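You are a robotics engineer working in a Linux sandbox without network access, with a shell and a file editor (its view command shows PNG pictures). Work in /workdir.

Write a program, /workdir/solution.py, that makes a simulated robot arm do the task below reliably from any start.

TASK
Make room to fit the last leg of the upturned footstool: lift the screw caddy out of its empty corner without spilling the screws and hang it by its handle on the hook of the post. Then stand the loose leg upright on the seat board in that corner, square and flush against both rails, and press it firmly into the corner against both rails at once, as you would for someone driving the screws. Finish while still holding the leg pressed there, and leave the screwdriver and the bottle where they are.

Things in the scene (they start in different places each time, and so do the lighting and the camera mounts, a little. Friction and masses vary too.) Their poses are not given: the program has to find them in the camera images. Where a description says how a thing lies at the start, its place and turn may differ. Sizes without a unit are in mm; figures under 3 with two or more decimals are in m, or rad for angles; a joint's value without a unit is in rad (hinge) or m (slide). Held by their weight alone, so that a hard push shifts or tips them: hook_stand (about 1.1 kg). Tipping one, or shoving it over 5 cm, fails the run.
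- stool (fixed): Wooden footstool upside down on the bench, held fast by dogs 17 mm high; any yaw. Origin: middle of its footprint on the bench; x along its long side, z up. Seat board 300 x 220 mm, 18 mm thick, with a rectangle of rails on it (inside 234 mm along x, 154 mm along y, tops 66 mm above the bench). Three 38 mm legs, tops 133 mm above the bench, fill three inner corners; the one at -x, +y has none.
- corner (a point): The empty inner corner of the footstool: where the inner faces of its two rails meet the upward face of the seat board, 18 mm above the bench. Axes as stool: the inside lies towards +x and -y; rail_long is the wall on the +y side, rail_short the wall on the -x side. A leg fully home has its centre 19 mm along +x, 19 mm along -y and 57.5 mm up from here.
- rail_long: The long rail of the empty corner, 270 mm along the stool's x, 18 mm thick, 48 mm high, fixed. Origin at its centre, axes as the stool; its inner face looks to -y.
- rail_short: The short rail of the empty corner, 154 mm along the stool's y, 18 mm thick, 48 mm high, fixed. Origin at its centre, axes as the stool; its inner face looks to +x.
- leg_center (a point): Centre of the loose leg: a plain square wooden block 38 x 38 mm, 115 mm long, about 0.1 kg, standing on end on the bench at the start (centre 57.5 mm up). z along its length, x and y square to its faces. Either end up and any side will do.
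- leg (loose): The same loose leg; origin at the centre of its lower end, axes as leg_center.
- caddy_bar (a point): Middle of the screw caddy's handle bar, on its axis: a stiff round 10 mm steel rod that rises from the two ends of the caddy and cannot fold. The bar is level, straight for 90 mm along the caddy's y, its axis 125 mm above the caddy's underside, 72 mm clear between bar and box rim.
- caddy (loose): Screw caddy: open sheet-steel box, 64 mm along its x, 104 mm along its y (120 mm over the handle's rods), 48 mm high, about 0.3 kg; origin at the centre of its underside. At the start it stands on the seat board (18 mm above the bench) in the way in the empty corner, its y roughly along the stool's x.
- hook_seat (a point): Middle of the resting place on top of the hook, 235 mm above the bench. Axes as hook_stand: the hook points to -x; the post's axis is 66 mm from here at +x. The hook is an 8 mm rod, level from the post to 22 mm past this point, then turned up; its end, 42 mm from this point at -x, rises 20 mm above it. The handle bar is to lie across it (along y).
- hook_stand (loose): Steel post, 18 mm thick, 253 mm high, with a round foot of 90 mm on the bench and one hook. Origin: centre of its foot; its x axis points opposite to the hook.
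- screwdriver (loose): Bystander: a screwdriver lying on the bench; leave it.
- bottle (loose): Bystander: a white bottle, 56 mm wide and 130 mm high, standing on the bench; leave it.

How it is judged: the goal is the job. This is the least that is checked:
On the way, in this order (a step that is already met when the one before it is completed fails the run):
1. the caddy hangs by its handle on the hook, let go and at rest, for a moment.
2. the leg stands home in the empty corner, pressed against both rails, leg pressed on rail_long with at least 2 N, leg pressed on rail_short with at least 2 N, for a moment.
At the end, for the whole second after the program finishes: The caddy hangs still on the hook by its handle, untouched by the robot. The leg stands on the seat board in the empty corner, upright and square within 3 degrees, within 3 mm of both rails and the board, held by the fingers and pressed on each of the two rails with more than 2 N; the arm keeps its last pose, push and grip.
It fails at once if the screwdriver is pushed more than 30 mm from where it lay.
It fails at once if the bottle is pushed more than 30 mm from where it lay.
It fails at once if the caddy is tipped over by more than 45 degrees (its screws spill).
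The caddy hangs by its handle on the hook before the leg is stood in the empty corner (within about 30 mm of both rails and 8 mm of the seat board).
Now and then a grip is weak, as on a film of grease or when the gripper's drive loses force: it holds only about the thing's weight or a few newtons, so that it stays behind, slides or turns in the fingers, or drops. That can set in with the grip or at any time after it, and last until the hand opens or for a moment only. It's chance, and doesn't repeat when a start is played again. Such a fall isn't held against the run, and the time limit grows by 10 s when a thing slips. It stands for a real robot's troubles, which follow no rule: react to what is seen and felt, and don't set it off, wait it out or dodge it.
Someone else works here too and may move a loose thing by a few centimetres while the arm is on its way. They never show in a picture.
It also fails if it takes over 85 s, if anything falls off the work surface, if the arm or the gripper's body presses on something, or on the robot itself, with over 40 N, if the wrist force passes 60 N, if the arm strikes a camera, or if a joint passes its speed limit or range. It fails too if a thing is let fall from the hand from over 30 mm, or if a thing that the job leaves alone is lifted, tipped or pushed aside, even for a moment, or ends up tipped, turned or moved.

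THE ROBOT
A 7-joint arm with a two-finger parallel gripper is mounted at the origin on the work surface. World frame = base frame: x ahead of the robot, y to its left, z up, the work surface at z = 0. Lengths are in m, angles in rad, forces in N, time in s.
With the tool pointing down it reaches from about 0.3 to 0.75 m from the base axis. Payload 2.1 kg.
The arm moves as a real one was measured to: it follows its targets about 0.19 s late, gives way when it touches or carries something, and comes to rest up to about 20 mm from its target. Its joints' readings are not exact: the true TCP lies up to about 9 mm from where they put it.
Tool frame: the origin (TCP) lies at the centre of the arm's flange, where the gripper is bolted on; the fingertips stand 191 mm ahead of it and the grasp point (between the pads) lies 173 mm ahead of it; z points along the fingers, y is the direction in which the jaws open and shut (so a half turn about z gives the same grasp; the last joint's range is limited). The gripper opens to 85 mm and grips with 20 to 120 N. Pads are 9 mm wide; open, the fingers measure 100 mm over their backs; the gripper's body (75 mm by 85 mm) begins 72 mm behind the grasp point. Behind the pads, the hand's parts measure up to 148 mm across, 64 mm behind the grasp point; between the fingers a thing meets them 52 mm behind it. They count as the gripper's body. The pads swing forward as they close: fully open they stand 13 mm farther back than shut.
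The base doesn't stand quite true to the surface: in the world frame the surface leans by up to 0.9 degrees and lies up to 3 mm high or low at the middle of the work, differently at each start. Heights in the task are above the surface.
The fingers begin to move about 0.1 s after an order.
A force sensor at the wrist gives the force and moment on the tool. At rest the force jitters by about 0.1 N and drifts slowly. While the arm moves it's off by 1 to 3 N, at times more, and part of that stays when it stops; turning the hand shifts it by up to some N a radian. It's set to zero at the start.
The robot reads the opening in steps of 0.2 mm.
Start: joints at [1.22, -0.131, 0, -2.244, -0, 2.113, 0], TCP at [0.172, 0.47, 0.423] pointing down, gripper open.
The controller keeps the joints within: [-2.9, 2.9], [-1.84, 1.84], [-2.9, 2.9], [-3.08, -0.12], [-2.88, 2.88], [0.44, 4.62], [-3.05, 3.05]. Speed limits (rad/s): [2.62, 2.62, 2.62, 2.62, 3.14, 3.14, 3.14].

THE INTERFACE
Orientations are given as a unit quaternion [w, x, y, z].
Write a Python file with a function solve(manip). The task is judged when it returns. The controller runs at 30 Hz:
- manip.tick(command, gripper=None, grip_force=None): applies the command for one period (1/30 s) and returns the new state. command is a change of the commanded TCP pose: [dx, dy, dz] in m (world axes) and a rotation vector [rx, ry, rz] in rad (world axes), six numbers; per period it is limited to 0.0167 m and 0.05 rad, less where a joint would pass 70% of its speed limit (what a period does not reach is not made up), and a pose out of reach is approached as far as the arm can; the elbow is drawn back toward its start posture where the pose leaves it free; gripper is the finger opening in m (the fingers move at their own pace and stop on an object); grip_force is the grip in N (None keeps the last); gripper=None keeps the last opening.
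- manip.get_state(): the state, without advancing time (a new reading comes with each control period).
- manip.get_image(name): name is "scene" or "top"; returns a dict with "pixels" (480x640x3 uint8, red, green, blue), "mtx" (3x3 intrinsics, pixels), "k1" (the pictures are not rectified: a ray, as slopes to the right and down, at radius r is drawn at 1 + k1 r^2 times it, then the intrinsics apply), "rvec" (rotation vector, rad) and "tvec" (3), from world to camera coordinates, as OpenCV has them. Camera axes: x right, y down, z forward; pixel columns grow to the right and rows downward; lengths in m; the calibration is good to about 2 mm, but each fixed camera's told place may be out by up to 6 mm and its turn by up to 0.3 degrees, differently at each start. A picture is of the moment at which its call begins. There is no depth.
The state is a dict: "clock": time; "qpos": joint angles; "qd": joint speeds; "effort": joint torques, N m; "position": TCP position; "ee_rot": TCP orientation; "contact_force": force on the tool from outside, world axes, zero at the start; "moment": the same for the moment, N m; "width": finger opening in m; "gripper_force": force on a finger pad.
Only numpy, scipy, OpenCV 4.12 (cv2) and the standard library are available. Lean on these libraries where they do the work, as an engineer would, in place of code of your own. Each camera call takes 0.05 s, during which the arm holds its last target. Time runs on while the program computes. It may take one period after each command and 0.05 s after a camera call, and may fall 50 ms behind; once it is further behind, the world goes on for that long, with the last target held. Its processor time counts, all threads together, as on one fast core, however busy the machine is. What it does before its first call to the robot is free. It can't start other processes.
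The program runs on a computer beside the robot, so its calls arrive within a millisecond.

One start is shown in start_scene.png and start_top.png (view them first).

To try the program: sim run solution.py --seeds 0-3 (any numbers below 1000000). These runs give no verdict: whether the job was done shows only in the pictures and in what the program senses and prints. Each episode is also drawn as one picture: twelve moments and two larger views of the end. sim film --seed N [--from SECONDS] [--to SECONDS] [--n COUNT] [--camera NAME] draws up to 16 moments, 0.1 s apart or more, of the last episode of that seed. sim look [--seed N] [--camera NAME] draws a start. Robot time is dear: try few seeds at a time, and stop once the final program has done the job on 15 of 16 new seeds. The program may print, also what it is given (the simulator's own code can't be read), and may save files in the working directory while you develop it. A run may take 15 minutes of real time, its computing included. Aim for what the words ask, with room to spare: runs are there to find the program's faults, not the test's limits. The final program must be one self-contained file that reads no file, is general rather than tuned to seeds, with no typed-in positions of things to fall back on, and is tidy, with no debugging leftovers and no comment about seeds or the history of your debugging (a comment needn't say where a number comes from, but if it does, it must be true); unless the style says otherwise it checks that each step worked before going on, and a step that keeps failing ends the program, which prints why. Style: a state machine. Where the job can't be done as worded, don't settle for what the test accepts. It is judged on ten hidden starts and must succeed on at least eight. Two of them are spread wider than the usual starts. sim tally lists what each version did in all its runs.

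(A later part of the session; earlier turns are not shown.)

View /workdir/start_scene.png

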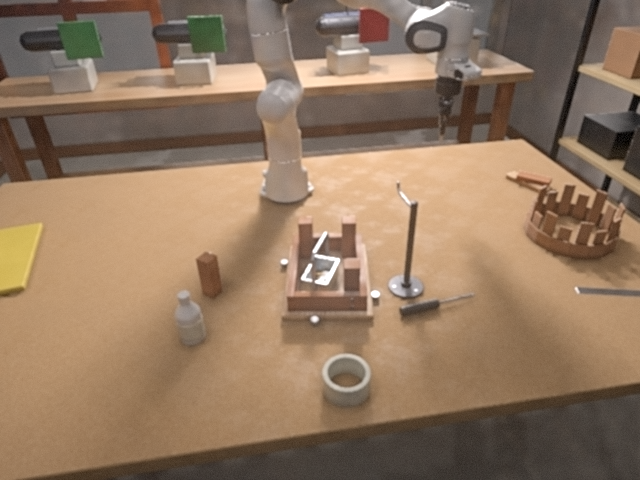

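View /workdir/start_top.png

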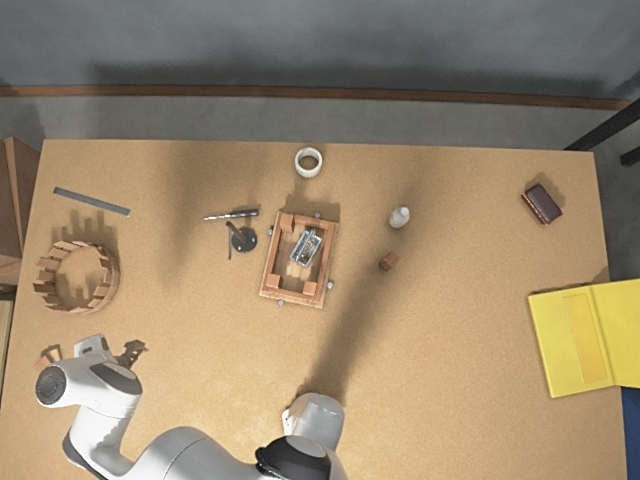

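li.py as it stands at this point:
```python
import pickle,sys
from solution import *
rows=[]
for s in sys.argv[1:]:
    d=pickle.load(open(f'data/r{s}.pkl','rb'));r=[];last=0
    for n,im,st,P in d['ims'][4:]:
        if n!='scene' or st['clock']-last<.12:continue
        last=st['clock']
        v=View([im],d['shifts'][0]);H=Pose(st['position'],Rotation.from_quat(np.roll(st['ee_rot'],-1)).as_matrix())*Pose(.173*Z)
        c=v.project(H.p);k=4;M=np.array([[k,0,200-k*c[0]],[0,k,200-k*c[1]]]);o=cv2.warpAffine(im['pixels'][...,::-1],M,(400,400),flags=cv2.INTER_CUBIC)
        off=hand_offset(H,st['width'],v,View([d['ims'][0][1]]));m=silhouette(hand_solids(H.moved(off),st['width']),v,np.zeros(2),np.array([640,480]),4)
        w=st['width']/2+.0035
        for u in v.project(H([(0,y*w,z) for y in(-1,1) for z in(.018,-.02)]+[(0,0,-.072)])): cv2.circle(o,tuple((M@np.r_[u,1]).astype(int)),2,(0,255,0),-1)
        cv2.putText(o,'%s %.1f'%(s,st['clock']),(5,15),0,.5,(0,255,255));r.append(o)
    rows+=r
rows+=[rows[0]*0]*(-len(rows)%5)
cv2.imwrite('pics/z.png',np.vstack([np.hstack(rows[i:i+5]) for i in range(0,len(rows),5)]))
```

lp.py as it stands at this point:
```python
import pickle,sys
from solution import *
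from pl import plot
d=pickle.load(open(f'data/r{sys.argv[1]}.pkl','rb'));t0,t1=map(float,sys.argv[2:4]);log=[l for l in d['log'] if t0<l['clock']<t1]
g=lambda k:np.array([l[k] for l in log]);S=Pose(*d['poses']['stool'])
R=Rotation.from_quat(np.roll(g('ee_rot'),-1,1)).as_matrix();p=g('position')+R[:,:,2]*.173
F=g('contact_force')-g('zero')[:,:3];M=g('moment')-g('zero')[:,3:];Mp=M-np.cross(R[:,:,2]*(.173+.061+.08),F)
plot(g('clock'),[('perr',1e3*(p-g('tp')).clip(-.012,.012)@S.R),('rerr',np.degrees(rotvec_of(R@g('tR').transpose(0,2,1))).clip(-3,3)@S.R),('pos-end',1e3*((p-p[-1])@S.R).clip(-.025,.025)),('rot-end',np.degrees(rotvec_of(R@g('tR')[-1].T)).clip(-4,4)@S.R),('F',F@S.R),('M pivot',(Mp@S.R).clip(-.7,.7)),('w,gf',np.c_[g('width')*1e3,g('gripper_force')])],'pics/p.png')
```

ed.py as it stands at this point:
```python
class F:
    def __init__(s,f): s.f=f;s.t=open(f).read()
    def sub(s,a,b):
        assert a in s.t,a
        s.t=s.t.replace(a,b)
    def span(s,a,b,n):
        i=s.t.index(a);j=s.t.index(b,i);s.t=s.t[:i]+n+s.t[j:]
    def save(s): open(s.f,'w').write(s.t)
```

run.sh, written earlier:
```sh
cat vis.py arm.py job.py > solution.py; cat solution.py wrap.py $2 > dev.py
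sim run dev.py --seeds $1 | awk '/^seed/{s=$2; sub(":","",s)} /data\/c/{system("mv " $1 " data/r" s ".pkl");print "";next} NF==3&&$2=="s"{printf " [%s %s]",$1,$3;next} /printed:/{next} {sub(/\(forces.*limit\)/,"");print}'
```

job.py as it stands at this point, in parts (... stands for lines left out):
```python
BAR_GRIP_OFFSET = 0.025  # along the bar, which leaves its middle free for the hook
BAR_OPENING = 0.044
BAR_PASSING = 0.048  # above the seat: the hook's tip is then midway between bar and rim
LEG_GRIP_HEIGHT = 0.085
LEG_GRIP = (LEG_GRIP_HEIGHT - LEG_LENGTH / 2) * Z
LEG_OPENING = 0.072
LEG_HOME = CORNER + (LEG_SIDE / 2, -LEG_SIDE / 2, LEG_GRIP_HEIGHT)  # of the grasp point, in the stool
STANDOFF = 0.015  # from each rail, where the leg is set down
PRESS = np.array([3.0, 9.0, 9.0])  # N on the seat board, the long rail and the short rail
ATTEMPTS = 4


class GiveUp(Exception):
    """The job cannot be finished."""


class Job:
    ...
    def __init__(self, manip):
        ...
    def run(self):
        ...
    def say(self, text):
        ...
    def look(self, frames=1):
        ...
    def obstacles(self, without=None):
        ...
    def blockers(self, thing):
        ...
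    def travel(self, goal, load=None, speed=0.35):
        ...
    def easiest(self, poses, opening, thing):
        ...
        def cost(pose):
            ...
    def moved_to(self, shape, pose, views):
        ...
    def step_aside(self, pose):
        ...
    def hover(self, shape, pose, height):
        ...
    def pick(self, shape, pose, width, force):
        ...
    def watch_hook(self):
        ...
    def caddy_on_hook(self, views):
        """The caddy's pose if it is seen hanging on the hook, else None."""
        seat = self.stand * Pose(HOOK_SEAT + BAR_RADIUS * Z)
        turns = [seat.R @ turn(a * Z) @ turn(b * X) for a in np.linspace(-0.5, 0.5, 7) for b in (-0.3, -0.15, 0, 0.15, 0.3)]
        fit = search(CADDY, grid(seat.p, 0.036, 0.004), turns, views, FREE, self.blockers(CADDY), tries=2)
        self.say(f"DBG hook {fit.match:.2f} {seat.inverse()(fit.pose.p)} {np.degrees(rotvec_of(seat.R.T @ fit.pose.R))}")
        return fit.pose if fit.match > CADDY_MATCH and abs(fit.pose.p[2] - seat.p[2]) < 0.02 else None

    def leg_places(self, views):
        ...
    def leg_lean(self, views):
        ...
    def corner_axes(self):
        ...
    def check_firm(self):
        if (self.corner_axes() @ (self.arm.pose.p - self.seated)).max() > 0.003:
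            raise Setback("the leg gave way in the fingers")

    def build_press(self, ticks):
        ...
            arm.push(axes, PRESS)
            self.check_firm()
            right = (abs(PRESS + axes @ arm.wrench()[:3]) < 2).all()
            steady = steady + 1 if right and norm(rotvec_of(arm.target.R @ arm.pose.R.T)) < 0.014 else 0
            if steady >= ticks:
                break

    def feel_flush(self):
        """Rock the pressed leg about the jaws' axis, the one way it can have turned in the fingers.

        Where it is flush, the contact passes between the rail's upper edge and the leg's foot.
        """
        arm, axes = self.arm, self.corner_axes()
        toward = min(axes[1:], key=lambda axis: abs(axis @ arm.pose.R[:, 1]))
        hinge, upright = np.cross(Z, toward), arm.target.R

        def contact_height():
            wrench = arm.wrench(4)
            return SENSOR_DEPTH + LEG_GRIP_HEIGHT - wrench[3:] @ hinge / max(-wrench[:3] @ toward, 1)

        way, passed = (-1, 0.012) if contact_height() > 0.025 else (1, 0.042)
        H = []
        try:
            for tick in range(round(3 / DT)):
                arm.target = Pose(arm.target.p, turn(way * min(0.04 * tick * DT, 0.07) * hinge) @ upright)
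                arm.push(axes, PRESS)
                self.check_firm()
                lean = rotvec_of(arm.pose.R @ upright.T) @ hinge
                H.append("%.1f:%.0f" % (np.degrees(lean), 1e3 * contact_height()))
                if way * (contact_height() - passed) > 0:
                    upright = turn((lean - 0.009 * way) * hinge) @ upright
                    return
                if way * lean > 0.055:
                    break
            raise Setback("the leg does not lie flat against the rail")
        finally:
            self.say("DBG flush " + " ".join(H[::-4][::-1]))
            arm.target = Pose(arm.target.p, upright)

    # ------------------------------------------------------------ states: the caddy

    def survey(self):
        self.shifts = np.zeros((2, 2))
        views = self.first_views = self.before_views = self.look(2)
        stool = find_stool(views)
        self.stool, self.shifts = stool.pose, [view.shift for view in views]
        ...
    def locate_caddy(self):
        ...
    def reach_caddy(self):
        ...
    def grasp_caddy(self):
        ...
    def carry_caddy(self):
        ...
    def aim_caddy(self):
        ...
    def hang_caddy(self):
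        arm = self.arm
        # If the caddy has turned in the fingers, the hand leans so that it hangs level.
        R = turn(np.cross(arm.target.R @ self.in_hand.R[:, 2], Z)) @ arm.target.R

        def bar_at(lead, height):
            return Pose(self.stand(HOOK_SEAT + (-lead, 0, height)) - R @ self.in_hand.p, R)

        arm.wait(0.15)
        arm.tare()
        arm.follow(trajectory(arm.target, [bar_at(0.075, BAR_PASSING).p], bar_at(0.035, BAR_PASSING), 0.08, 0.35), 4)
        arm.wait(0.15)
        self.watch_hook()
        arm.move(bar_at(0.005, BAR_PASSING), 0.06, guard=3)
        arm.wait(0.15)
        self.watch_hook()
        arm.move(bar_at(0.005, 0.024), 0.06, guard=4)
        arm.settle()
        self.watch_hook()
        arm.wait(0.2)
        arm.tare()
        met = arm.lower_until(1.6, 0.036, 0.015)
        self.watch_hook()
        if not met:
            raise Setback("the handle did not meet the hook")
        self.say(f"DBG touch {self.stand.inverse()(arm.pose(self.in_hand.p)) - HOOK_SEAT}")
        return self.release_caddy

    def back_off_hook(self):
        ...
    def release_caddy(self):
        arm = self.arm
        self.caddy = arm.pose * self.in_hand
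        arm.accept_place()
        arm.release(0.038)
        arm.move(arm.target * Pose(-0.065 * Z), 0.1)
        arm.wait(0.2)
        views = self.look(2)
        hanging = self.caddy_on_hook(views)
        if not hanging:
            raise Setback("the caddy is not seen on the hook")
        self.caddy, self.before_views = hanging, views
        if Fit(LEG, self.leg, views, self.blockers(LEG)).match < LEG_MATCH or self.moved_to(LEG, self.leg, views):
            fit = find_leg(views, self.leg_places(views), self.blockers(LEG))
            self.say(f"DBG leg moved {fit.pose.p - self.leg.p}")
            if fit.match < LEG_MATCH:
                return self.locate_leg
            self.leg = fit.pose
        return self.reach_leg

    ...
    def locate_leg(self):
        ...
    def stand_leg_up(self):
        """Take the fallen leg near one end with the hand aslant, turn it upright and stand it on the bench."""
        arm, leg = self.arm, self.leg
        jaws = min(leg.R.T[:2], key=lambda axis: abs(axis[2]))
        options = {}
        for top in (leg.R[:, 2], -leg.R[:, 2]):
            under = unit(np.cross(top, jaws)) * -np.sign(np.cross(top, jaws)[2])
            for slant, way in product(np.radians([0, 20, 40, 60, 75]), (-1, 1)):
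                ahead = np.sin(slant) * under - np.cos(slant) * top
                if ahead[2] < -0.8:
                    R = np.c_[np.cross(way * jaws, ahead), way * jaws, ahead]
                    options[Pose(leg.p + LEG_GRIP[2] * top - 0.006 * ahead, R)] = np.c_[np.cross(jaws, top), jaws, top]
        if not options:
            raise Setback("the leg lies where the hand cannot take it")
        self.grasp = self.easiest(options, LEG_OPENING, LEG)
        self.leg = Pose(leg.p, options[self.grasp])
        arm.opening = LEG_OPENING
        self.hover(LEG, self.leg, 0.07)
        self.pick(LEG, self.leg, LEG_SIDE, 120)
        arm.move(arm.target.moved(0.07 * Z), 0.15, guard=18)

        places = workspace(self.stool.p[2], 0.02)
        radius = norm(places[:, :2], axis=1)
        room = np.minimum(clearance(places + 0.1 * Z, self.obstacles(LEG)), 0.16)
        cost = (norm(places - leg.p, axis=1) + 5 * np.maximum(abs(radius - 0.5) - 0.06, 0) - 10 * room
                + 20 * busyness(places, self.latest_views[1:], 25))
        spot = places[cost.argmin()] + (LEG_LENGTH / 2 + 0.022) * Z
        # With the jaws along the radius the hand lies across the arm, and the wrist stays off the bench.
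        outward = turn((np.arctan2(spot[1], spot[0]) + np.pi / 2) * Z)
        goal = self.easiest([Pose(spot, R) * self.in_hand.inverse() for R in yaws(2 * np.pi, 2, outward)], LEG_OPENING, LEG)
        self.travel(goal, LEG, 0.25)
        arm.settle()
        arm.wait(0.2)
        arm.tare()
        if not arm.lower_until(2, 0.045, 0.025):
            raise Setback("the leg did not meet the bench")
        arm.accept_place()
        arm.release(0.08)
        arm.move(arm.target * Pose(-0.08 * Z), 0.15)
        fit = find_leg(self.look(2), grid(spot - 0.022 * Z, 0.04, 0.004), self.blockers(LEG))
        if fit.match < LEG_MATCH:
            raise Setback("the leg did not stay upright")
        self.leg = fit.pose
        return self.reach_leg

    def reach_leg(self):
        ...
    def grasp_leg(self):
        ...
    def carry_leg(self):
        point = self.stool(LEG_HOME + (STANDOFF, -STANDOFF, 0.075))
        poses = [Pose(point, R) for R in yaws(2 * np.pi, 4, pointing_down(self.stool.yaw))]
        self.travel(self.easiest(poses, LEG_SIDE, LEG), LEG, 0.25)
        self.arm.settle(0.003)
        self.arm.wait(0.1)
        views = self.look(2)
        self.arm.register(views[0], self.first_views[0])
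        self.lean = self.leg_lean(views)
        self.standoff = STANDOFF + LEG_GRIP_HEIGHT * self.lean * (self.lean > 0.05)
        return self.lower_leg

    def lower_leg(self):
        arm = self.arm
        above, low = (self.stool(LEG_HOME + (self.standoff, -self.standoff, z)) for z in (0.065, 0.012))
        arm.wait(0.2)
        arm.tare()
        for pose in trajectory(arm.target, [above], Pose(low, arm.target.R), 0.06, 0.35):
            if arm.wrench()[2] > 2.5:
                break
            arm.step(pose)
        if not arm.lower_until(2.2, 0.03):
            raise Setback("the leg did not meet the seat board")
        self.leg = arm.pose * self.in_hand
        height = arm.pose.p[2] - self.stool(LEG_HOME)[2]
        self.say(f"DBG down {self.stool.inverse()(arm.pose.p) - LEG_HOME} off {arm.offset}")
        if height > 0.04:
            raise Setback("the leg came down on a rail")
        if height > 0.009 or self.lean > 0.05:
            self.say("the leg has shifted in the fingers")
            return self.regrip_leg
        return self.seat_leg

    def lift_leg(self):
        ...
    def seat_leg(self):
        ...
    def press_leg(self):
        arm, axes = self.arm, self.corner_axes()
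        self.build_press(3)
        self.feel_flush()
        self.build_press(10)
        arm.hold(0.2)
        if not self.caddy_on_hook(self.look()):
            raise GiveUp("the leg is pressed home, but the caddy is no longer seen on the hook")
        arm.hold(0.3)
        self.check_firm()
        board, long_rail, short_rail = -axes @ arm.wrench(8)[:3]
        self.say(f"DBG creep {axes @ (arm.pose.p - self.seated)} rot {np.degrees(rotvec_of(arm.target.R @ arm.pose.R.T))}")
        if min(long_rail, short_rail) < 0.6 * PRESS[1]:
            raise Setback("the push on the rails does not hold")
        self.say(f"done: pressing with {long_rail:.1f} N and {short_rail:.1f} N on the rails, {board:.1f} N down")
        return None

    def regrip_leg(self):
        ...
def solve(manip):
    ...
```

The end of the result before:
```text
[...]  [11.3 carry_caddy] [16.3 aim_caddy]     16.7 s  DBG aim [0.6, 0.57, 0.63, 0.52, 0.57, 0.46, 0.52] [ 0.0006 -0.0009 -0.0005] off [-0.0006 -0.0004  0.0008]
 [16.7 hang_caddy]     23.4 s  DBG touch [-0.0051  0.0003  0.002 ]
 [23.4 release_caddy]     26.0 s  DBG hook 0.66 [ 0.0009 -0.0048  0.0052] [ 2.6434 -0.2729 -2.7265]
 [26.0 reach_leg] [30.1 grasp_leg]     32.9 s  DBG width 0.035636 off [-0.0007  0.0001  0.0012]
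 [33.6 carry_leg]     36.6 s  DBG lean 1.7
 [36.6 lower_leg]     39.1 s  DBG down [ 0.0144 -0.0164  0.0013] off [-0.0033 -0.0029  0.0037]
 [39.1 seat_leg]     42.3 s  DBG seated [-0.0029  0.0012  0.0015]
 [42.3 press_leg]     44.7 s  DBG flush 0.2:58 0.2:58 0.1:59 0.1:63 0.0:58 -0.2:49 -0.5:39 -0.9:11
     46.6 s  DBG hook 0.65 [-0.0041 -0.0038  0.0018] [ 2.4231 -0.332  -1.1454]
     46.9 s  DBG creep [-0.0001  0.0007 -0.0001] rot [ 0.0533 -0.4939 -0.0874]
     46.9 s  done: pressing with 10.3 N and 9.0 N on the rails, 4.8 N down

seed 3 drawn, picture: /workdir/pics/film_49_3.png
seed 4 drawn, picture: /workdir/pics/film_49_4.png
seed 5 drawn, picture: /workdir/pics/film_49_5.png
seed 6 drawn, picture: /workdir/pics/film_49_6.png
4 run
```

```bash
cd /workdir; cat > gf.py <<'E'
import pickle,sys
for s in sys.argv[1:]:
    L=pickle.load(open(f'data/r{s}.pkl','rb'))['log'];last=0;o=[]
    for l in L:
        if abs(l['gripper_force']-last)>3: last=l['gripper_force'];o.append('%.2f:%.1f/%d'%(l['clock'],l['width']*1e3,last))
    print(s,*o)
E
python3 gf.py 3 4 5 6; python3 li.py 4;python3 lp.py 4 5 50
```

View /workdir/pics/z.png

View /workdir/pics/p.png

```text
3 7.88:9.4/7 7.92:7.9/32 7.95:5.7/77 28.11:6.6/54 28.14:7.1/45 28.18:7.6/36 28.21:8.0/28 28.24:8.5/20 28.27:8.8/13 28.31:9.2/7 28.34:9.7/2 37.52:37.6/23 37.55:36.5/72 37.58:35.6/119
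4 7.88:9.4/9 7.91:8.0/37 7.94:6.5/77 8.68:6.3/73 8.84:6.3/70 12.55:5.9/82 12.58:5.9/78 21.12:6.9/52 21.15:7.4/42 21.18:7.9/33 21.22:8.3/24 21.25:8.6/16 21.28:9.1/9 21.32:9.5/3 21.35:10.0/0 30.35:37.6/22 30.38:36.5/71 30.42:35.6/119 30.58:36.5/64 30.62:37.6/21 30.65:37.9/8 30.72:37.6/21 31.02:38.1/0 31.85:37.4/25 31.88:36.5/71 31.92:35.6/119 32.35:36.1/91 32.38:37.4/27 32.42:37.8/11 32.48:37.9/7 32.65:35.6/119
5 7.85:9.4/6 7.88:7.9/31 7.92:5.7/78 8.15:7.7/29 8.18:8.5/20 8.55:9.4/6 8.58:9.8/1 9.38:9.2/8 9.42:7.9/33 9.45:6.0/78 22.64:6.9/51 22.68:7.4/42 22.71:7.9/32 22.74:8.3/24 22.77:8.6/15 22.81:9.1/8 22.84:9.5/3 22.88:10.0/0 31.74:37.6/25 31.77:36.5/73 31.81:35.8/119
6 7.92:9.4/6 7.96:7.9/33 7.99:5.9/78 8.22:7.9/26 8.26:8.6/16 8.29:8.5/19 8.62:9.4/6 8.66:9.8/1 9.46:9.2/8 9.49:7.9/35 9.53:6.2/78 23.81:7.1/51 23.84:7.6/40 23.88:8.0/31 23.91:8.5/22 23.94:8.8/13 23.98:9.2/7 24.01:9.7/2 32.58:37.6/22 32.61:36.5/71 32.64:35.6/119
```

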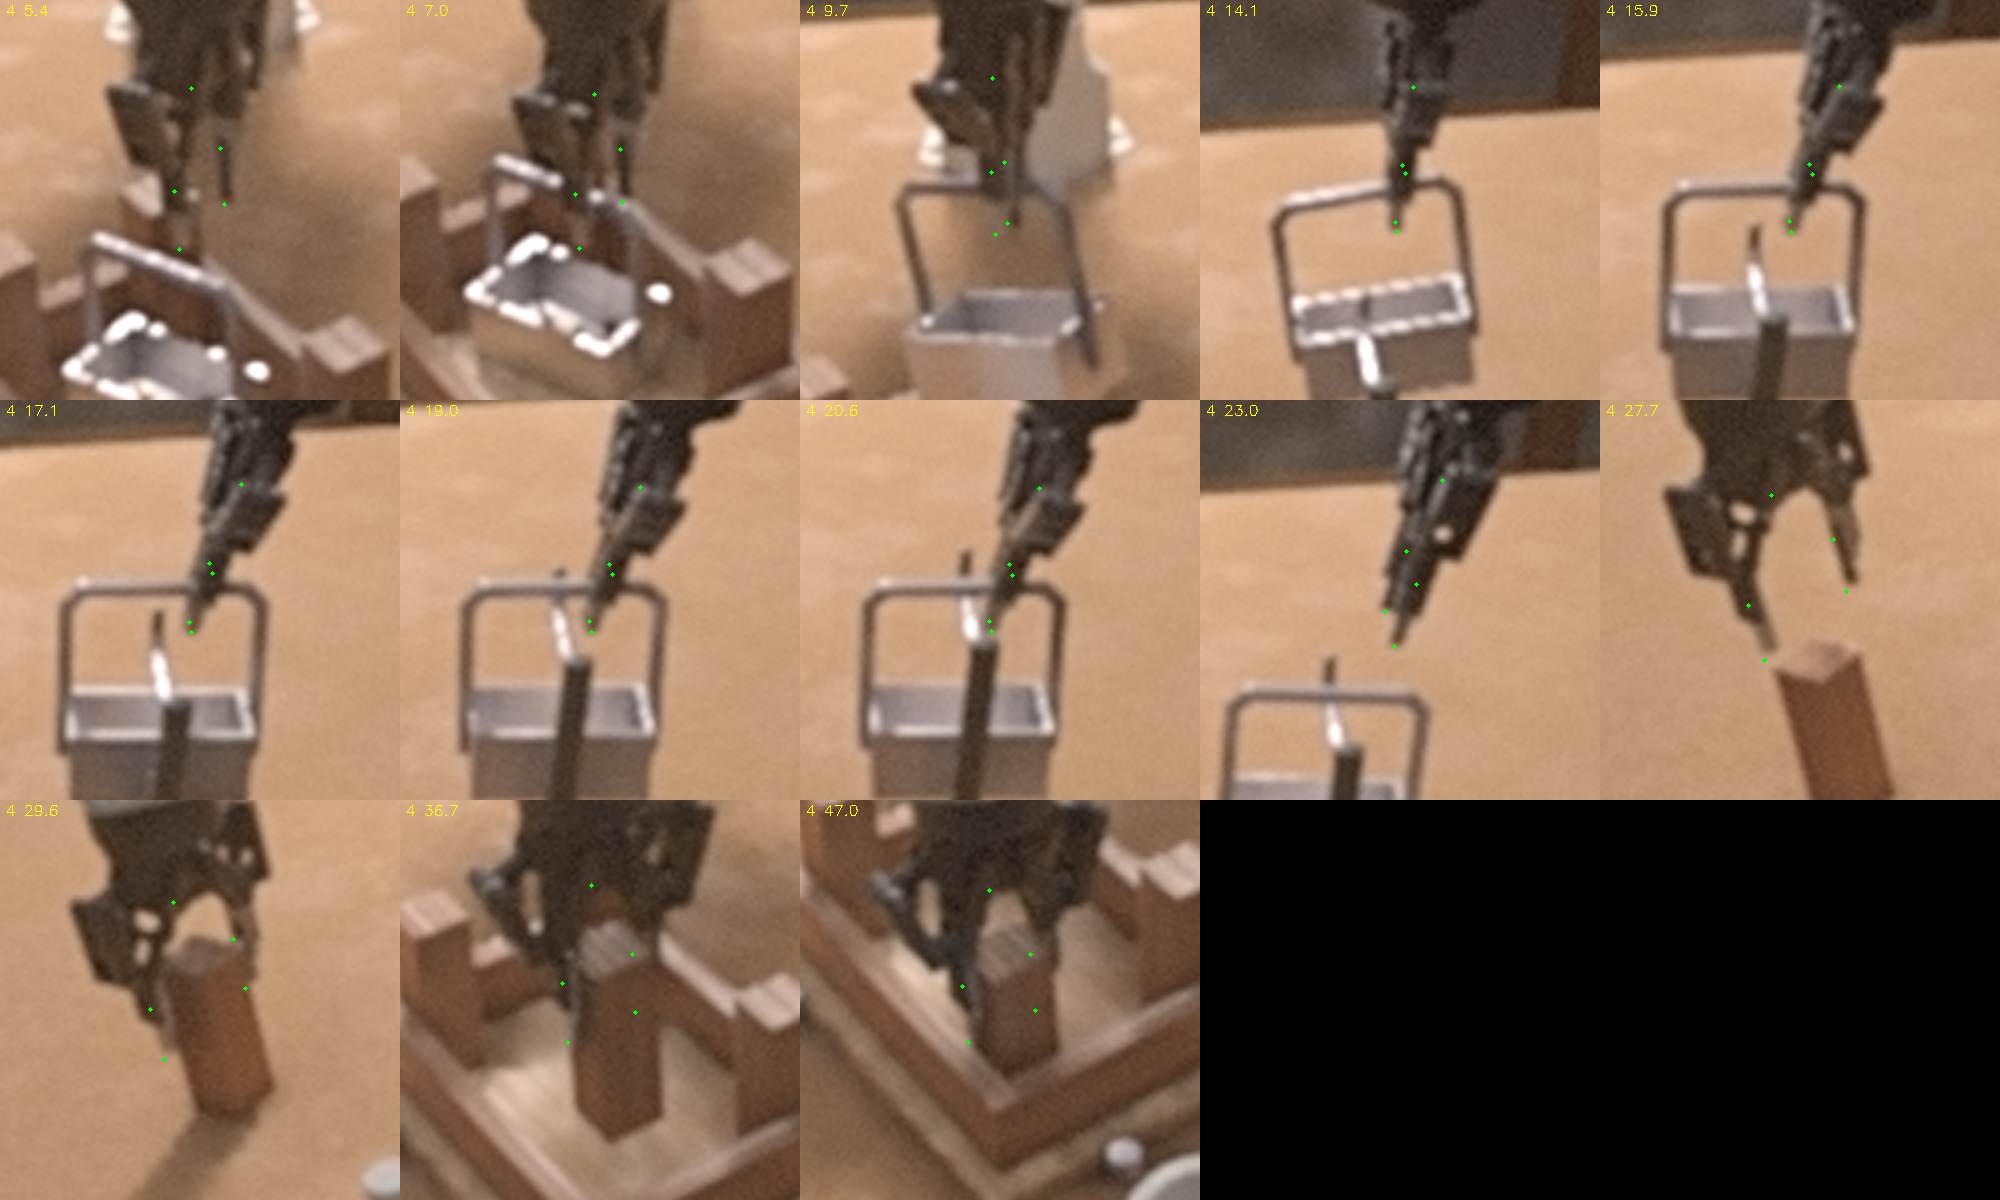

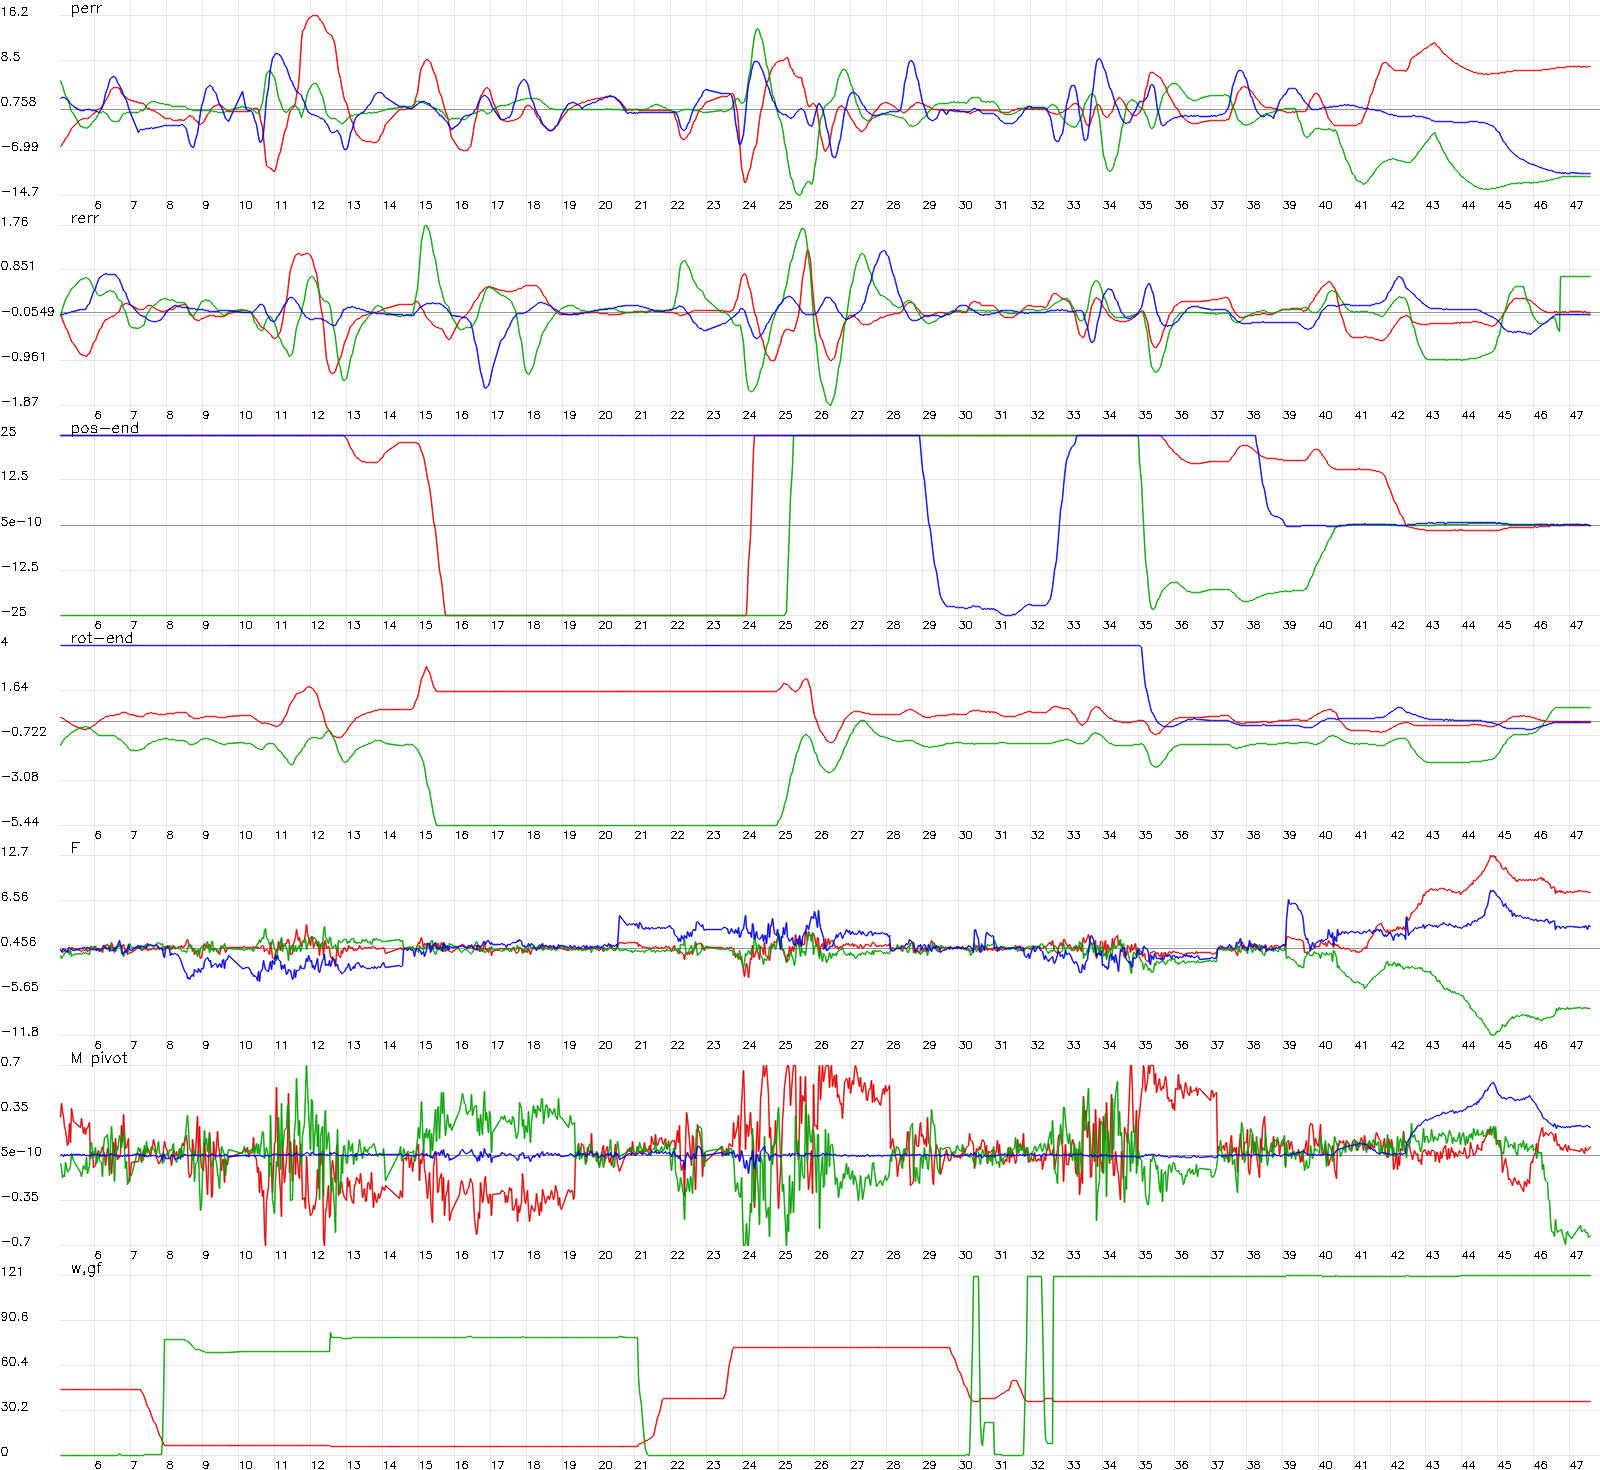

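```bash
cd /workdir; sed -i 's/lean - 0.009 \* way/lean - 0.014 * way/' job.py; cat > wig.py <<'E'
_p=Job.press_leg
def press_leg(self):
    _p(self);arm=self.arm;axes=self.corner_axes();R0=arm.target.R;D=[]
    for w in [1]*30+[-1]*65+[1]*60:
        arm.target=arm.target.moved(0,Z*w*np.radians(3.3)/30);arm.push(axes,PRESS)
        D.append((np.degrees(rotvec_of(arm.pose.R@R0.T)[2]),arm.wrench()[5]))
    print('WIG',' '.join('%.1f:%.2f'%d for d in D[30::5]))
Job.press_leg=press_leg
E
bash run.sh 7-10 wig.py
```

```text
seed 7: ran (52.67 s, 2.63 s of it while the program computed)
  peaks : {'wrist_N': 18.98, 'joint_speed': 0.35}
 [0.0 survey] [1.7 reach_caddy] [5.4 grasp_caddy] [10.6 carry_caddy] [14.6 aim_caddy]     15.0 s  DBG aim [0.49, 0.4, 0.48, 0.41, 0.39, 0.31, 0.35] [ 0.0005  0.0002 -0.0008] off [0.0005 0.0026 0.    ]
 [15.0 hang_caddy]     21.1 s  DBG touch [-0.0068 -0.0014  0.0135]
 [21.1 release_caddy]     23.7 s  DBG hook 0.53 [-0.0149 -0.0038  0.0046] [ 2.5082 -2.9543  2.003 ]
 [23.7 reach_leg]     27.7 s  DBG moved? 0.74 0.56 [ 0.0039 -0.0036  0.    ]
 [27.7 grasp_leg]     29.5 s  DBG moved? 0.67 0.60 [-0.0004 -0.0046  0.    ]
     30.5 s  DBG width 0.035636 off [-0.0008  0.0075  0.0001]
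 [31.3 carry_leg]     35.1 s  DBG lean -0.8
 [35.1 lower_leg]     37.5 s  DBG down [ 0.0155 -0.0152  0.0001] off [-0.0026  0.0023  0.0011]
 [37.5 seat_leg]     41.6 s  DBG seated [0.     0.0029 0.0016]
 [41.6 press_leg]     43.9 s  DBG flush 0.6:65 0.6:62 0.6:65 0.6:63 0.5:60 0.5:60 0.2:50 -0.4:41 -1.2:42 -2.0:10
     45.8 s  DBG hook 0.59 [-0.0136 -0.0037  0.0051] [ 2.3829 -2.7579  1.8676]
     46.1 s  DBG creep [0.0006 0.     0.0001] rot [ 0.0059 -0.1669 -0.0972]
     46.1 s  done: pressing with 9.1 N and 9.3 N on the rails, 2.2 N down
    WIG 2.2:-0.29 2.4:-0.40 2.4:-0.40 2.4:-0.40 2.4:-0.40 2.4:-0.38 2.2:-0.31 1.9:0.05 1.4:0.32 0.7:0.51 -0.1:0.63 -1.3:0.53 -2.5:0.46 -3.5:0.42 -3.8:0.39 -3.8:0.38 -3.8:0.35 -3.8:0.32 -3.3:0.15 -2.4:0.08 -1.3:0.05 -0.3:0.05 0.6:0.06 1.3:0.06 1.8:0.03

seed 8: ran (50.41 s, 2.27 s of it while the program computed)
  peaks : {'wrist_N': 14.61, 'joint_speed': 0.35}
 [0.0 survey] [1.7 reach_caddy] [5.3 grasp_caddy] [10.6 carry_caddy] [13.8 aim_caddy]     14.2 s  DBG aim [0.58, 0.55, 0.6, 0.53, 0.54, 0.47, 0.51] [ 0.0015  0.0059 -0.006 ] off [ 0.0015  0.0016 -0.0019]
 [14.2 hang_caddy]     20.3 s  DBG touch [-0.0065  0.0005 -0.0022]
 [20.3 release_caddy]     22.8 s  DBG hook 0.56 [-0.0095 -0.0026  0.0013] [ 1.832  -1.7643  5.1688]
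 [22.9 reach_leg] [26.5 grasp_leg]     29.7 s  DBG width 0.035787 off [ 0.0005 -0.0004 -0.0019]
 [30.4 carry_leg]     34.0 s  DBG lean -2.7
 [34.0 lower_leg]     36.4 s  DBG down [ 0.0151 -0.0149  0.0005] off [ 0.0002  0.003  -0.0008]
 [36.4 seat_leg]     39.6 s  DBG seated [ 0.0009 -0.0015  0.0008]
 [39.6 press_leg]     41.9 s  DBG flush 0.2:63 0.3:59 0.3:63 0.3:57 0.3:57 0.3:58 0.2:50 -0.2:38 -0.8:8
     43.6 s  DBG hook 0.65 [-0.0094 -0.0022  0.0031] [ 1.914  -3.6401  0.1215]
     43.9 s  DBG creep [0.0001 0.0017 0.0003] rot [-0.1033  0.1569 -0.0827]
     43.9 s  done: pressing with 9.2 N and 8.8 N on the rails, 3.1 N down
    WIG 1.3:-0.41 2.1:-0.42 2.3:-0.42 2.3:-0.44 2.3:-0.44 2.3:-0.45 2.3:-0.45 1.9:-0.28 1.1:-0.20 0.1:-0.09 -0.5:0.19 -1.1:0.31 -1.9:0.39 -2.8:0.40 -3.4:0.38 -3.4:0.36 -3.4:0.35 -3.4:0.33 -3.4:0.32 -3.0:0.13 -2.1:0.08 -1.0:0.03 -0.1:-0.11 0.3:-0.39 0.9:-0.46

seed 9: ran (53.48 s, 2.44 s of it while the program computed)
  peaks : {'wrist_N': 14.33, 'joint_speed': 0.46}
 [0.0 survey] [1.6 reach_caddy] [5.6 grasp_caddy] [10.2 carry_caddy] [12.9 aim_caddy]     13.3 s  DBG aim [0.45, 0.47, 0.4, 0.46, 0.36, 0.41, 0.34] [ 0.0008  0.0008 -0.0045] off [-0.0002  0.0049  0.    ]
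 [13.3 hang_caddy]     19.7 s  DBG touch [-0.0065  0.0007  0.0063]
 [19.7 release_caddy]     22.2 s  DBG hook 0.53 [-0.0338 -0.0246 -0.0201] [ 1.4409 -3.5567 -0.6901]
     22.2 s  setback: the caddy is not seen on the hook
 [22.2 locate_caddy]     25.1 s  DBG hook 0.59 [-0.0059  0.0032  0.0019] [-0.8371 -0.4338 -1.3338]
 [25.1 reach_leg] [27.9 grasp_leg]     30.7 s  DBG width 0.035636 off [-0.0012  0.0008 -0.0014]
 [31.4 carry_leg]     36.3 s  DBG lean -0.6
 [36.3 lower_leg]     38.7 s  DBG down [ 0.0154 -0.0142  0.0003] off [-0.0015  0.0026 -0.0014]
 [38.7 seat_leg]     42.6 s  DBG seated [-0.0071  0.0033  0.0007]
 [42.6 press_leg]     44.6 s  DBG flush 0.4:54 0.2:50 0.0:41 -0.1:38 -0.3:36 -0.7:29 -1.2:8
     46.7 s  DBG hook 0.51 [-0.0057  0.0045  0.0023] [-0.6263 -1.0565 -1.6902]
     47.0 s  DBG creep [-0.0001  0.0005 -0.0004] rot [-0.0564 -0.1095  0.6872]
     47.0 s  done: pressing with 8.7 N and 9.0 N on the rails, 2.3 N down
    WIG 2.1:-0.39 2.5:-0.41 2.5:-0.42 2.5:-0.42 2.5:-0.42 2.5:-0.42 2.2:-0.29 1.6:-0.10 1.0:0.23 0.3:0.36 -0.7:0.38 -1.8:0.38 -2.8:0.38 -3.6:0.38 -3.9:0.37 -3.9:0.36 -3.9:0.34 -3.8:0.29 -3.5:0.15 -2.7:0.06 -1.6:0.02 -0.5:-0.00 0.5:-0.02 1.2:-0.07 1.6:-0.30

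seed 10: ran (53.58 s, 2.98 s of it while the program computed)
  peaks : {'wrist_N': 17.67, 'joint_speed': 0.47}
 [0.0 survey] [1.7 reach_caddy] [5.7 grasp_caddy] [11.1 carry_caddy] [15.1 aim_caddy]     15.5 s  DBG aim [0.53, 0.49, 0.51, 0.43, 0.45, 0.38, 0.42] [-0.0031 -0.0023  0.0051] off [0.0001 0.0051 0.0001]
 [15.5 hang_caddy]     21.8 s  DBG touch [-0.0064 -0.0012  0.0031]
 [21.8 release_caddy]     24.3 s  DBG hook 0.56 [-0.0052 -0.0011 -0.0038] [ 2.0996  0.0514 -1.0554]
 [24.4 reach_leg] [29.0 grasp_leg]     31.9 s  DBG width 0.035636 off [-0.0006  0.0074  0.0001]
 [32.6 carry_leg]     36.3 s  DBG lean -0.5
 [36.3 lower_leg]     38.8 s  DBG down [ 0.015  -0.0153 -0.0022] off [-0.0006  0.0063  0.0001]
 [38.8 seat_leg]     43.0 s  DBG seated [-0.0032  0.0015 -0.0018]
 [43.0 press_leg]     45.0 s  DBG flush 0.4:66 0.4:64 0.4:64 0.4:65 0.2:66 -0.1:41 -0.5:29 -0.9:16 -1.2:8
     46.8 s  DBG hook 0.61 [-0.005  -0.005  -0.0023] [ 3.4284 -0.5294  0.6646]
     47.1 s  DBG creep [-0.0001  0.0005 -0.0002] rot [ 0.0379  0.2185 -0.3577]
     47.1 s  done: pressing with 9.2 N and 9.7 N on the rails, 3.8 N down
    WIG 1.1:0.14 1.8:0.10 2.0:0.04 2.0:0.03 2.0:0.05 2.0:0.06 2.0:0.06 1.9:0.13 1.5:0.41 0.6:0.46 -0.5:0.48 -1.5:0.54 -2.3:0.64 -3.0:0.75 -3.3:0.79 -3.3:0.76 -3.3:0.75 -3.3:0.71 -3.3:0.65 -3.0:0.46 -2.5:0.20 -1.6:0.17 -0.4:0.15 0.7:0.15 1.6:0.14

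seed 7 drawn, picture: /workdir/pics/film_53_7.png
seed 8 drawn, picture: /workdir/pics/film_53_8.png
seed 9 drawn, picture: /workdir/pics/film_53_9.png
seed 10 drawn, picture: /workdir/pics/film_53_10.png
4 run
```

```bash
cd /workdir; python3 - <<'E'
from ed import F
f=F('job.py')
f.span("    def feel_flush","    # ------------------------------------------------------------ states: the caddy",'''    def rock(self, hinge, limit, passed):
        """Turn the pressed leg about the hinge until passed() holds; the angle turned, or None."""
        arm, axes = self.arm, self.corner_axes()
        ordered, began = arm.target.R, arm.pose.R
        for tick in range(round((limit / ROCK_SPEED + 1.5) / DT)):
            arm.target = Pose(arm.target.p, turn(min(ROCK_SPEED * tick * DT, limit + 0.02) * hinge) @ ordered)
            arm.push(axes, PRESS)
            self.check_firm()
            angle = rotvec_of(arm.pose.R @ began.T) @ hinge
            if passed() or angle > limit:
                break
        arm.target = Pose(arm.target.p, arm.pose.R)
        self.say(f"DBG rock {hinge.round(1)} {np.degrees(angle):.1f} {passed()}")
        return angle if passed() else None

    def feel_square(self):
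        """Twist the pressed leg; it turns easily toward square, and resists as soon as it is past it."""
        arm, axes = self.arm, self.corner_axes()

        def lever():
            wrench = arm.wrench()
            return wrench[5] / max(np.mean(-axes[1:] @ wrench[:3]), 4)

        way = 1 if lever() > 0 else -1
        angle = self.rock(way * Z, 0.1, lambda: -way * lever() > 0.025)
        if angle is None or angle < 0.015:
            way = -way
            if self.rock(way * Z, 0.2 if angle is None else 0.11, lambda: -way * lever() > 0.025) is None:
                raise Setback("the leg does not come square with the rails")
        arm.target = arm.target.moved(0, -0.007 * way * Z)

    def feel_flush(self):
        """Lean the pressed leg about the jaws' axis, the way that it can have turned in the fingers.

        Where it is flush, the contact passes between the rail's upper edge and the leg's foot.
        """
        arm = self.arm
        toward = min(self.corner_axes()[1:], key=lambda axis: abs(axis @ arm.pose.R[:, 1]))
        hinge = np.cross(Z, toward)

        def contact_height():
            wrench = arm.wrench(4)
            return SENSOR_DEPTH + LEG_GRIP_HEIGHT - wrench[3:] @ hinge / max(-wrench[:3] @ toward, 1)

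        way, height = (-1, 0.012) if contact_height() > 0.025 else (1, 0.042)
        if self.rock(way * hinge, 0.075, lambda: way * (contact_height() - height) > 0) is None:
            raise Setback("the leg does not lie flat against the rail")
        arm.target = arm.target.moved(0, -0.012 * way * hinge)

''')
f.sub("        self.feel_flush()\n","        self.feel_square()\n        self.seated = arm.pose.p\n        self.feel_flush()\n")
f.sub("ATTEMPTS = 4","ROCK_SPEED = 0.05  # rad/s\nATTEMPTS = 4")
f.sub(".max() > 0.003",".max() > 0.0035")
f.sub("bar_at(0.005,","bar_at(0,")
f.sub("turns, views, FREE, self.blockers(CADDY), tries=2)","turns, views, freedoms((X, Y), (X, Y, Z)),\n                     self.blockers(CADDY), tries=3)")
f.sub("abs(fit.pose.p[2] - seat.p[2]) < 0.02","norm(fit.pose.p - seat.p) < 0.055")
f.sub('''        arm.accept_place()
        beyond''','''        arm.accept_place()
        square = max(yaws(2 * np.pi, 4, pointing_down(self.stool.yaw)), key=lambda R: np.sum(R * arm.target.R))
        arm.target = Pose(arm.target.p, square)
        beyond''')
f.sub('rot {np.degrees(rotvec_of(arm.target.R @ arm.pose.R.T))}','rot {np.degrees(rotvec_of(arm.target.R @ arm.pose.R.T))} tilt {np.degrees(arm.pose.tilt):.1f} yaw {np.degrees(wrap(arm.pose.yaw - self.stool.yaw, np.pi / 2)):.1f}')
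f.sub("self.lean > 0.05","self.lean > 0.07");f.sub("height > 0.009","height > 0.012")
f.save()
E
cat > drop.py <<'E'
_s=Job.say;_t=Arm.step;ST={'n':0}
def say(self,t):
    _s(self,t)
    if ' ' not in str(t): ST['state']=t;ST['n']=0;ST['job']=self
def step(self,*a):
    ST['n']+=1;j=ST['job'];plan=min(PLAN,key=lambda p:norm(j.stool.p[:2]-p[0]))
    if ST['state']==plan[1] and ST['n']==plan[2] and not ST.get('done'):
        ST['done']=1;w=self.held_width;self.held_width=None;print('INJECT')
        for i in range(5): self.opening=w+.004;_t(self,*a)
        self.opening=0.;self.held_width=w
    _t(self,*a)
Job.say=say;Arm.step=step
E
cp drop.py d1.py; echo "PLAN=[((.530,-.086),'carry_caddy',3),((.473,.053),'carry_caddy',55),((.485,.080),'carry_leg',30),((.547,.057),'lower_leg',3)]" >> d1.py; bash run.sh 11-14 d1.py
```

```text
seed 11: ran (61.54 s, 3.81 s of it while the program computed)
  peaks : {'wrist_N': 17.03, 'joint_speed': 0.33}
 [0.0 survey] [1.7 reach_caddy] [5.7 grasp_caddy] [10.9 carry_caddy]    INJECT
     11.7 s  setback: it slipped out of the fingers
 [11.7 locate_caddy]     14.6 s  DBG hook 0.28 [ 0.0475 -0.0272  0.    ] [ -1.4055 -12.2329 -45.0667]
 [14.9 reach_caddy] [17.9 grasp_caddy] [22.0 carry_caddy] [27.0 aim_caddy]     27.4 s  DBG aim [0.56, 0.51, 0.52, 0.47, 0.45, 0.44, 0.43] [-0.0057 -0.0061  0.0068] off [-0.      0.0002 -0.    ]
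 [27.4 hang_caddy]     33.5 s  DBG touch [-0.0006 -0.0017  0.0066]
 [33.5 release_caddy]     36.0 s  DBG hook 0.53 [-0.0049  0.0016  0.    ] [-0.744  -0.5684 -2.4469]
 [36.1 reach_leg] [40.7 grasp_leg]     42.5 s  DBG moved? 0.69 0.66 [0.0056 0.0024 0.    ]
     43.6 s  DBG width 0.035636 off [-0.003   0.0036  0.0031]
 [44.3 carry_leg]     48.1 s  DBG lean -2.1
 [48.1 lower_leg]     50.5 s  DBG down [ 0.0154 -0.0152  0.0022] off [-0.0035  0.0011  0.004 ]
 [50.5 seat_leg]     54.1 s  DBG seated [-0.0033  0.0018  0.0032]
 [54.1 press_leg]     56.6 s  DBG rock [0. 0. 1.] 2.0 True
     57.6 s  DBG rock [ 0.2 -1.  -0. ] 2.1 True
     59.9 s  DBG hook 0.60 [-0.0061  0.0016  0.    ] [-1.0837 -2.7962 -2.3446]
     60.2 s  DBG creep [ 0.0004 -0.0001 -0.0008] rot [-0.3667 -0.1826 -0.0026] tilt 1.5 yaw 1.6
     60.2 s  done: pressing with 8.9 N and 9.3 N on the rails, 2.0 N down

seed 12: ran (64.62 s, 6.62 s of it while the program computed)
  peaks : {'wrist_N': 18.37, 'joint_speed': 0.41}
 [0.0 survey] [1.7 reach_caddy] [4.9 grasp_caddy]    DBG feeble 5.795968025922775
 [10.6 carry_caddy]    INJECT
     13.1 s  setback: it slipped out of the fingers
 [13.1 locate_caddy]     16.0 s  DBG hook 0.35 [ 0.0338 -0.0255  0.    ] [7.4369 1.313  5.3174]
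     19.2 s  DBG caddy 0.44 38 fallen 0.47 42 0.40
 [19.2 reach_caddy] [22.6 grasp_caddy] [27.6 carry_caddy] [29.0 aim_caddy]     29.4 s  DBG aim [0.35, 0.35, 0.35, 0.34, 0.36, 0.33, 0.34] [-0.0013 -0.0009 -0.0036] off [-0.0004  0.0008 -0.    ]
 [29.4 hang_caddy]     36.0 s  DBG touch [-0.001  -0.0007  0.006 ]
 [36.0 release_caddy]     38.6 s  DBG hook 0.48 [0.0089 0.0315 0.    ] [-19.807   -7.7859   6.7161]
 [38.7 reach_leg] [43.3 grasp_leg]     46.2 s  DBG width 0.035636 off [-0.0023  0.0062  0.    ]
 [46.9 carry_leg]     51.0 s  DBG lean -0.4
 [51.0 lower_leg]     53.4 s  DBG down [ 0.015  -0.0152 -0.0011] off [-0.0029  0.0034  0.    ]
 [53.4 seat_leg]     56.8 s  DBG seated [-0.0026 -0.0006 -0.0004]
 [56.8 press_leg]     59.1 s  DBG rock [0. 0. 1.] 2.4 True
     60.2 s  DBG rock [ 0.9 -0.4 -0. ] 2.2 True
     62.9 s  DBG hook 0.42 [-0.0082  0.0254  0.    ] [-15.8413  -2.6273   9.155 ]
     63.2 s  DBG creep [ 0.      0.0004 -0.0008] rot [ 0.0406 -0.228  -0.0197] tilt 1.4 yaw 2.4
     63.2 s  done: pressing with 9.0 N and 9.2 N on the rails, 2.0 N down

seed 13: stopped at 85.00 s: out of time (85.0 s, 6.72 s of it while the program computed)
  peaks : {'wrist_N': 4.62, 'joint_speed': 0.69}; upsets: ['hook_stand was moved 32 mm at 14.5 s']
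    Traceback (most recent call last):
      File "/workdir/dev.py", line 1419, in solve
        try: r.job.run()
             ~~~~~~~~~^^
      File "/workdir/dev.py", line 873, in run
        state = state()
      File "/workdir/dev.py", line 1268, in stand_leg_up
        self.pick(LEG, self.leg, LEG_SIDE, 120)
        ~~~~~~~~~^^^^^^^^^^^^^^^^^^^^^^^^^^^^^^
      File "/workdir/dev.py", line 976, in pick
        arm.grip(width, force)
        ~~~~~~~~^^^^^^^^^^^^^^
      File "/workdir/dev.py", line 782, in grip
        self.jaws(width - 0.003, 0.06)
        ~~~~~~~~~^^^^^^^^^^^^^^^^^^^^^
      File "/workdir/dev.py", line 776, in jaws
        self.step()
        ~~~~~~~~~^^
      File "/workdir/dev.py", line 1433, in step
        _t(self,*a)
        ~~^^^^^^^^^
      File "/workdir/dev.py", line 702, in step
        self.read(self.manip.tick(np.r_[shift, swing], self.opening, self.grip_force))
                  ~~~~~~~~~~~~~~~^^^^^^^^^^^^^^^^^^^^^^^^^^^^^^^^^^^^^^^^^^^^^^^^^^^^
      File "/workdir/dev.py", line 1412, in tick
        r=s.m.tick(*a);A=s.job.arm;s.log.append(dict(r,tp=A.past[0].p-A.offset,tR=A.past[0].R,trim=A.trim.copy(),zero=A.zero.copy()));return r
    Over: ended
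    
    During handling of the above exception, another exception occurred:
    
    Traceback (most recent call last):
      File "/workdir/dev.py", line 1422, in solve

                                                 ~~~~~~~~~~~^^^^^^^^^^^^^^^^^^^^^^^^^^^^^^^^^^^^^^^^^^^^^^^^^^^^^^^^^^^^^^^^^^^^^^^^^^^^
    OSError: [Errno 27] File too large
 [0.0 survey] [1.7 reach_caddy] [4.4 grasp_caddy] [8.4 carry_caddy] [11.4 aim_caddy]     11.8 s  DBG aim [0.58, 0.54, 0.57, 0.5, 0.51, 0.46, 0.47] [-0.0009 -0.0006  0.0014] off [ 0.0011  0.0046 -0.    ]
 [11.8 hang_caddy]     16.7 s  DBG moved? 0.21 0.62 [-0.0164 -0.0275  0.    ]
     16.7 s  setback: the hook has been moved
 [16.7 back_off_hook] [19.3 carry_caddy] [21.2 aim_caddy]     21.6 s  DBG aim [0.57, 0.56, 0.56, 0.49, 0.5, 0.45, 0.46] [ 0.0003  0.0001 -0.0005] off [ 0.0011  0.0046 -0.    ]
 [21.6 hang_caddy]     27.7 s  DBG touch [-0.0016 -0.0003  0.0061]
 [27.7 release_caddy]     30.2 s  DBG hook 0.61 [-0.0051  0.0032  0.    ] [-2.4538 -0.4186  0.633 ]
 [30.3 reach_leg] [34.3 grasp_leg]     37.1 s  DBG width 0.035636 off [0.0003 0.0062 0.0012]
 [37.8 carry_leg]    INJECT
     39.3 s  setback: it slipped out of the fingers
 [39.3 locate_leg]     41.9 s  DBG leg 0.62 0 [0.3685 0.185  0.023 ]
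     42.5 s  DBG fallen 0.50 14 [ 0.3144 -0.1277  0.0187] 1.57
 [42.5 stand_leg_up]     49.6 s  setback: the fingers closed to 0 mm, not 38 mm
 [49.6 locate_leg]     52.3 s  DBG leg 0.26 0 [0.3839 0.1887 0.0428]
     52.7 s  DBG fallen 0.58 5 [ 0.4335 -0.0208  0.0744] 0.01
 [52.8 reach_leg]     55.4 s  DBG moved? 0.25 0.57 [ 0.0267 -0.0004  0.    ]
     55.4 s  setback: it has been moved
 [55.4 locate_leg]     58.0 s  DBG leg 0.49 4 [0.384  0.1929 0.0254]
     58.6 s  DBG fallen 0.49 14 [ 0.3152 -0.1283  0.0135] 1.49
 [58.6 stand_leg_up]     65.2 s  setback: the fingers closed to 0 mm, not 38 mm
 [65.2 locate_leg]     68.0 s  DBG leg 0.19 -0 [0.3859 0.1782 0.0373]
     68.6 s  DBG fallen 0.49 14 [ 0.3146 -0.1279  0.0189] 1.57
 [68.6 stand_leg_up]     75.4 s  setback: the fingers closed to 0 mm, not 38 mm
 [75.4 locate_leg]     78.2 s  DBG leg 0.20 0 [0.388  0.1839 0.0291]
     78.7 s  DBG fallen 0.49 14 [ 0.3154 -0.1266  0.0199] 1.56
 [78.7 stand_leg_up]
seed 14: ran (67.32 s, 5.42 s of it while the program computed)
  peaks : {'wrist_N': 16.32, 'joint_speed': 0.48}
 [0.0 survey] [1.8 reach_caddy] [5.4 grasp_caddy] [10.1 carry_caddy] [13.2 aim_caddy]     13.7 s  DBG aim [0.53, 0.49, 0.54, 0.44, 0.48, 0.4, 0.42] [-0.0036 -0.0081  0.    ] off [-0.0012  0.0037  0.0027]
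 [13.7 hang_caddy]     20.4 s  DBG touch [-0.0006 -0.0004  0.0031]
 [20.4 release_caddy]     22.9 s  DBG hook 0.52 [ 0.0048 -0.0003  0.    ] [-2.9968 -0.2945 -1.6414]
 [23.0 reach_leg] [27.0 grasp_leg]     29.8 s  DBG width 0.035636 off [ 0.0011  0.0086 -0.0024]
 [30.5 carry_leg]     33.9 s  DBG lean 0.6
 [33.9 lower_leg]    INJECT
     34.5 s  setback: it slipped out of the fingers
 [34.5 lift_leg] [34.5 locate_leg]     37.5 s  DBG leg 0.39 3 [0.4874 0.1811 0.0502]
     38.0 s  DBG fallen 0.60 14 [0.51   0.0327 0.0354] 1.56
 [38.0 stand_leg_up]     42.2 s  setback: the hand met something on its way
 [42.2 locate_leg]     45.4 s  DBG leg 0.39 9 [0.6178 0.3447 0.0619]
     45.8 s  DBG fallen 0.58 14 [0.5111 0.0322 0.0359] 1.56
 [45.8 stand_leg_up]     50.1 s  setback: the hand met something on its way
 [50.1 locate_leg]     53.3 s  DBG leg 0.38 9 [0.6183 0.344  0.0599]
     53.7 s  DBG fallen 0.58 14 [0.51   0.0334 0.0351] 1.57
 [53.7 stand_leg_up]     58.0 s  setback: the hand met something on its way
 [58.0 locate_leg]     61.2 s  DBG leg 0.39 9 [0.6186 0.3438 0.0599]
     61.6 s  DBG fallen 0.58 14 [0.5104 0.034  0.0354] 1.55
 [61.6 stand_leg_up]     65.9 s  setback: the hand met something on its way
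     65.9 s  giving up: stand_leg_up failed 4 times (the hand met something on its way)

seed 11 drawn, picture: /workdir/pics/film_57_11.png
seed 12 drawn, picture: /workdir/pics/film_57_12.png
seed 13 drawn, picture: /workdir/pics/film_57_13.png
seed 14 drawn, picture: /workdir/pics/film_57_14.png
4 run
sh: -c: line 1: syntax error near unexpected token `('
sh: -c: line 1: `mv f='data/c%d.pkl'%time.time_ns();print(f);pickle.dump(dict(log=r.log,ims=r.ims,poses=r.poses(),shifts=r.job.shifts),open(f,'wb')) data/r13.pkl'
```

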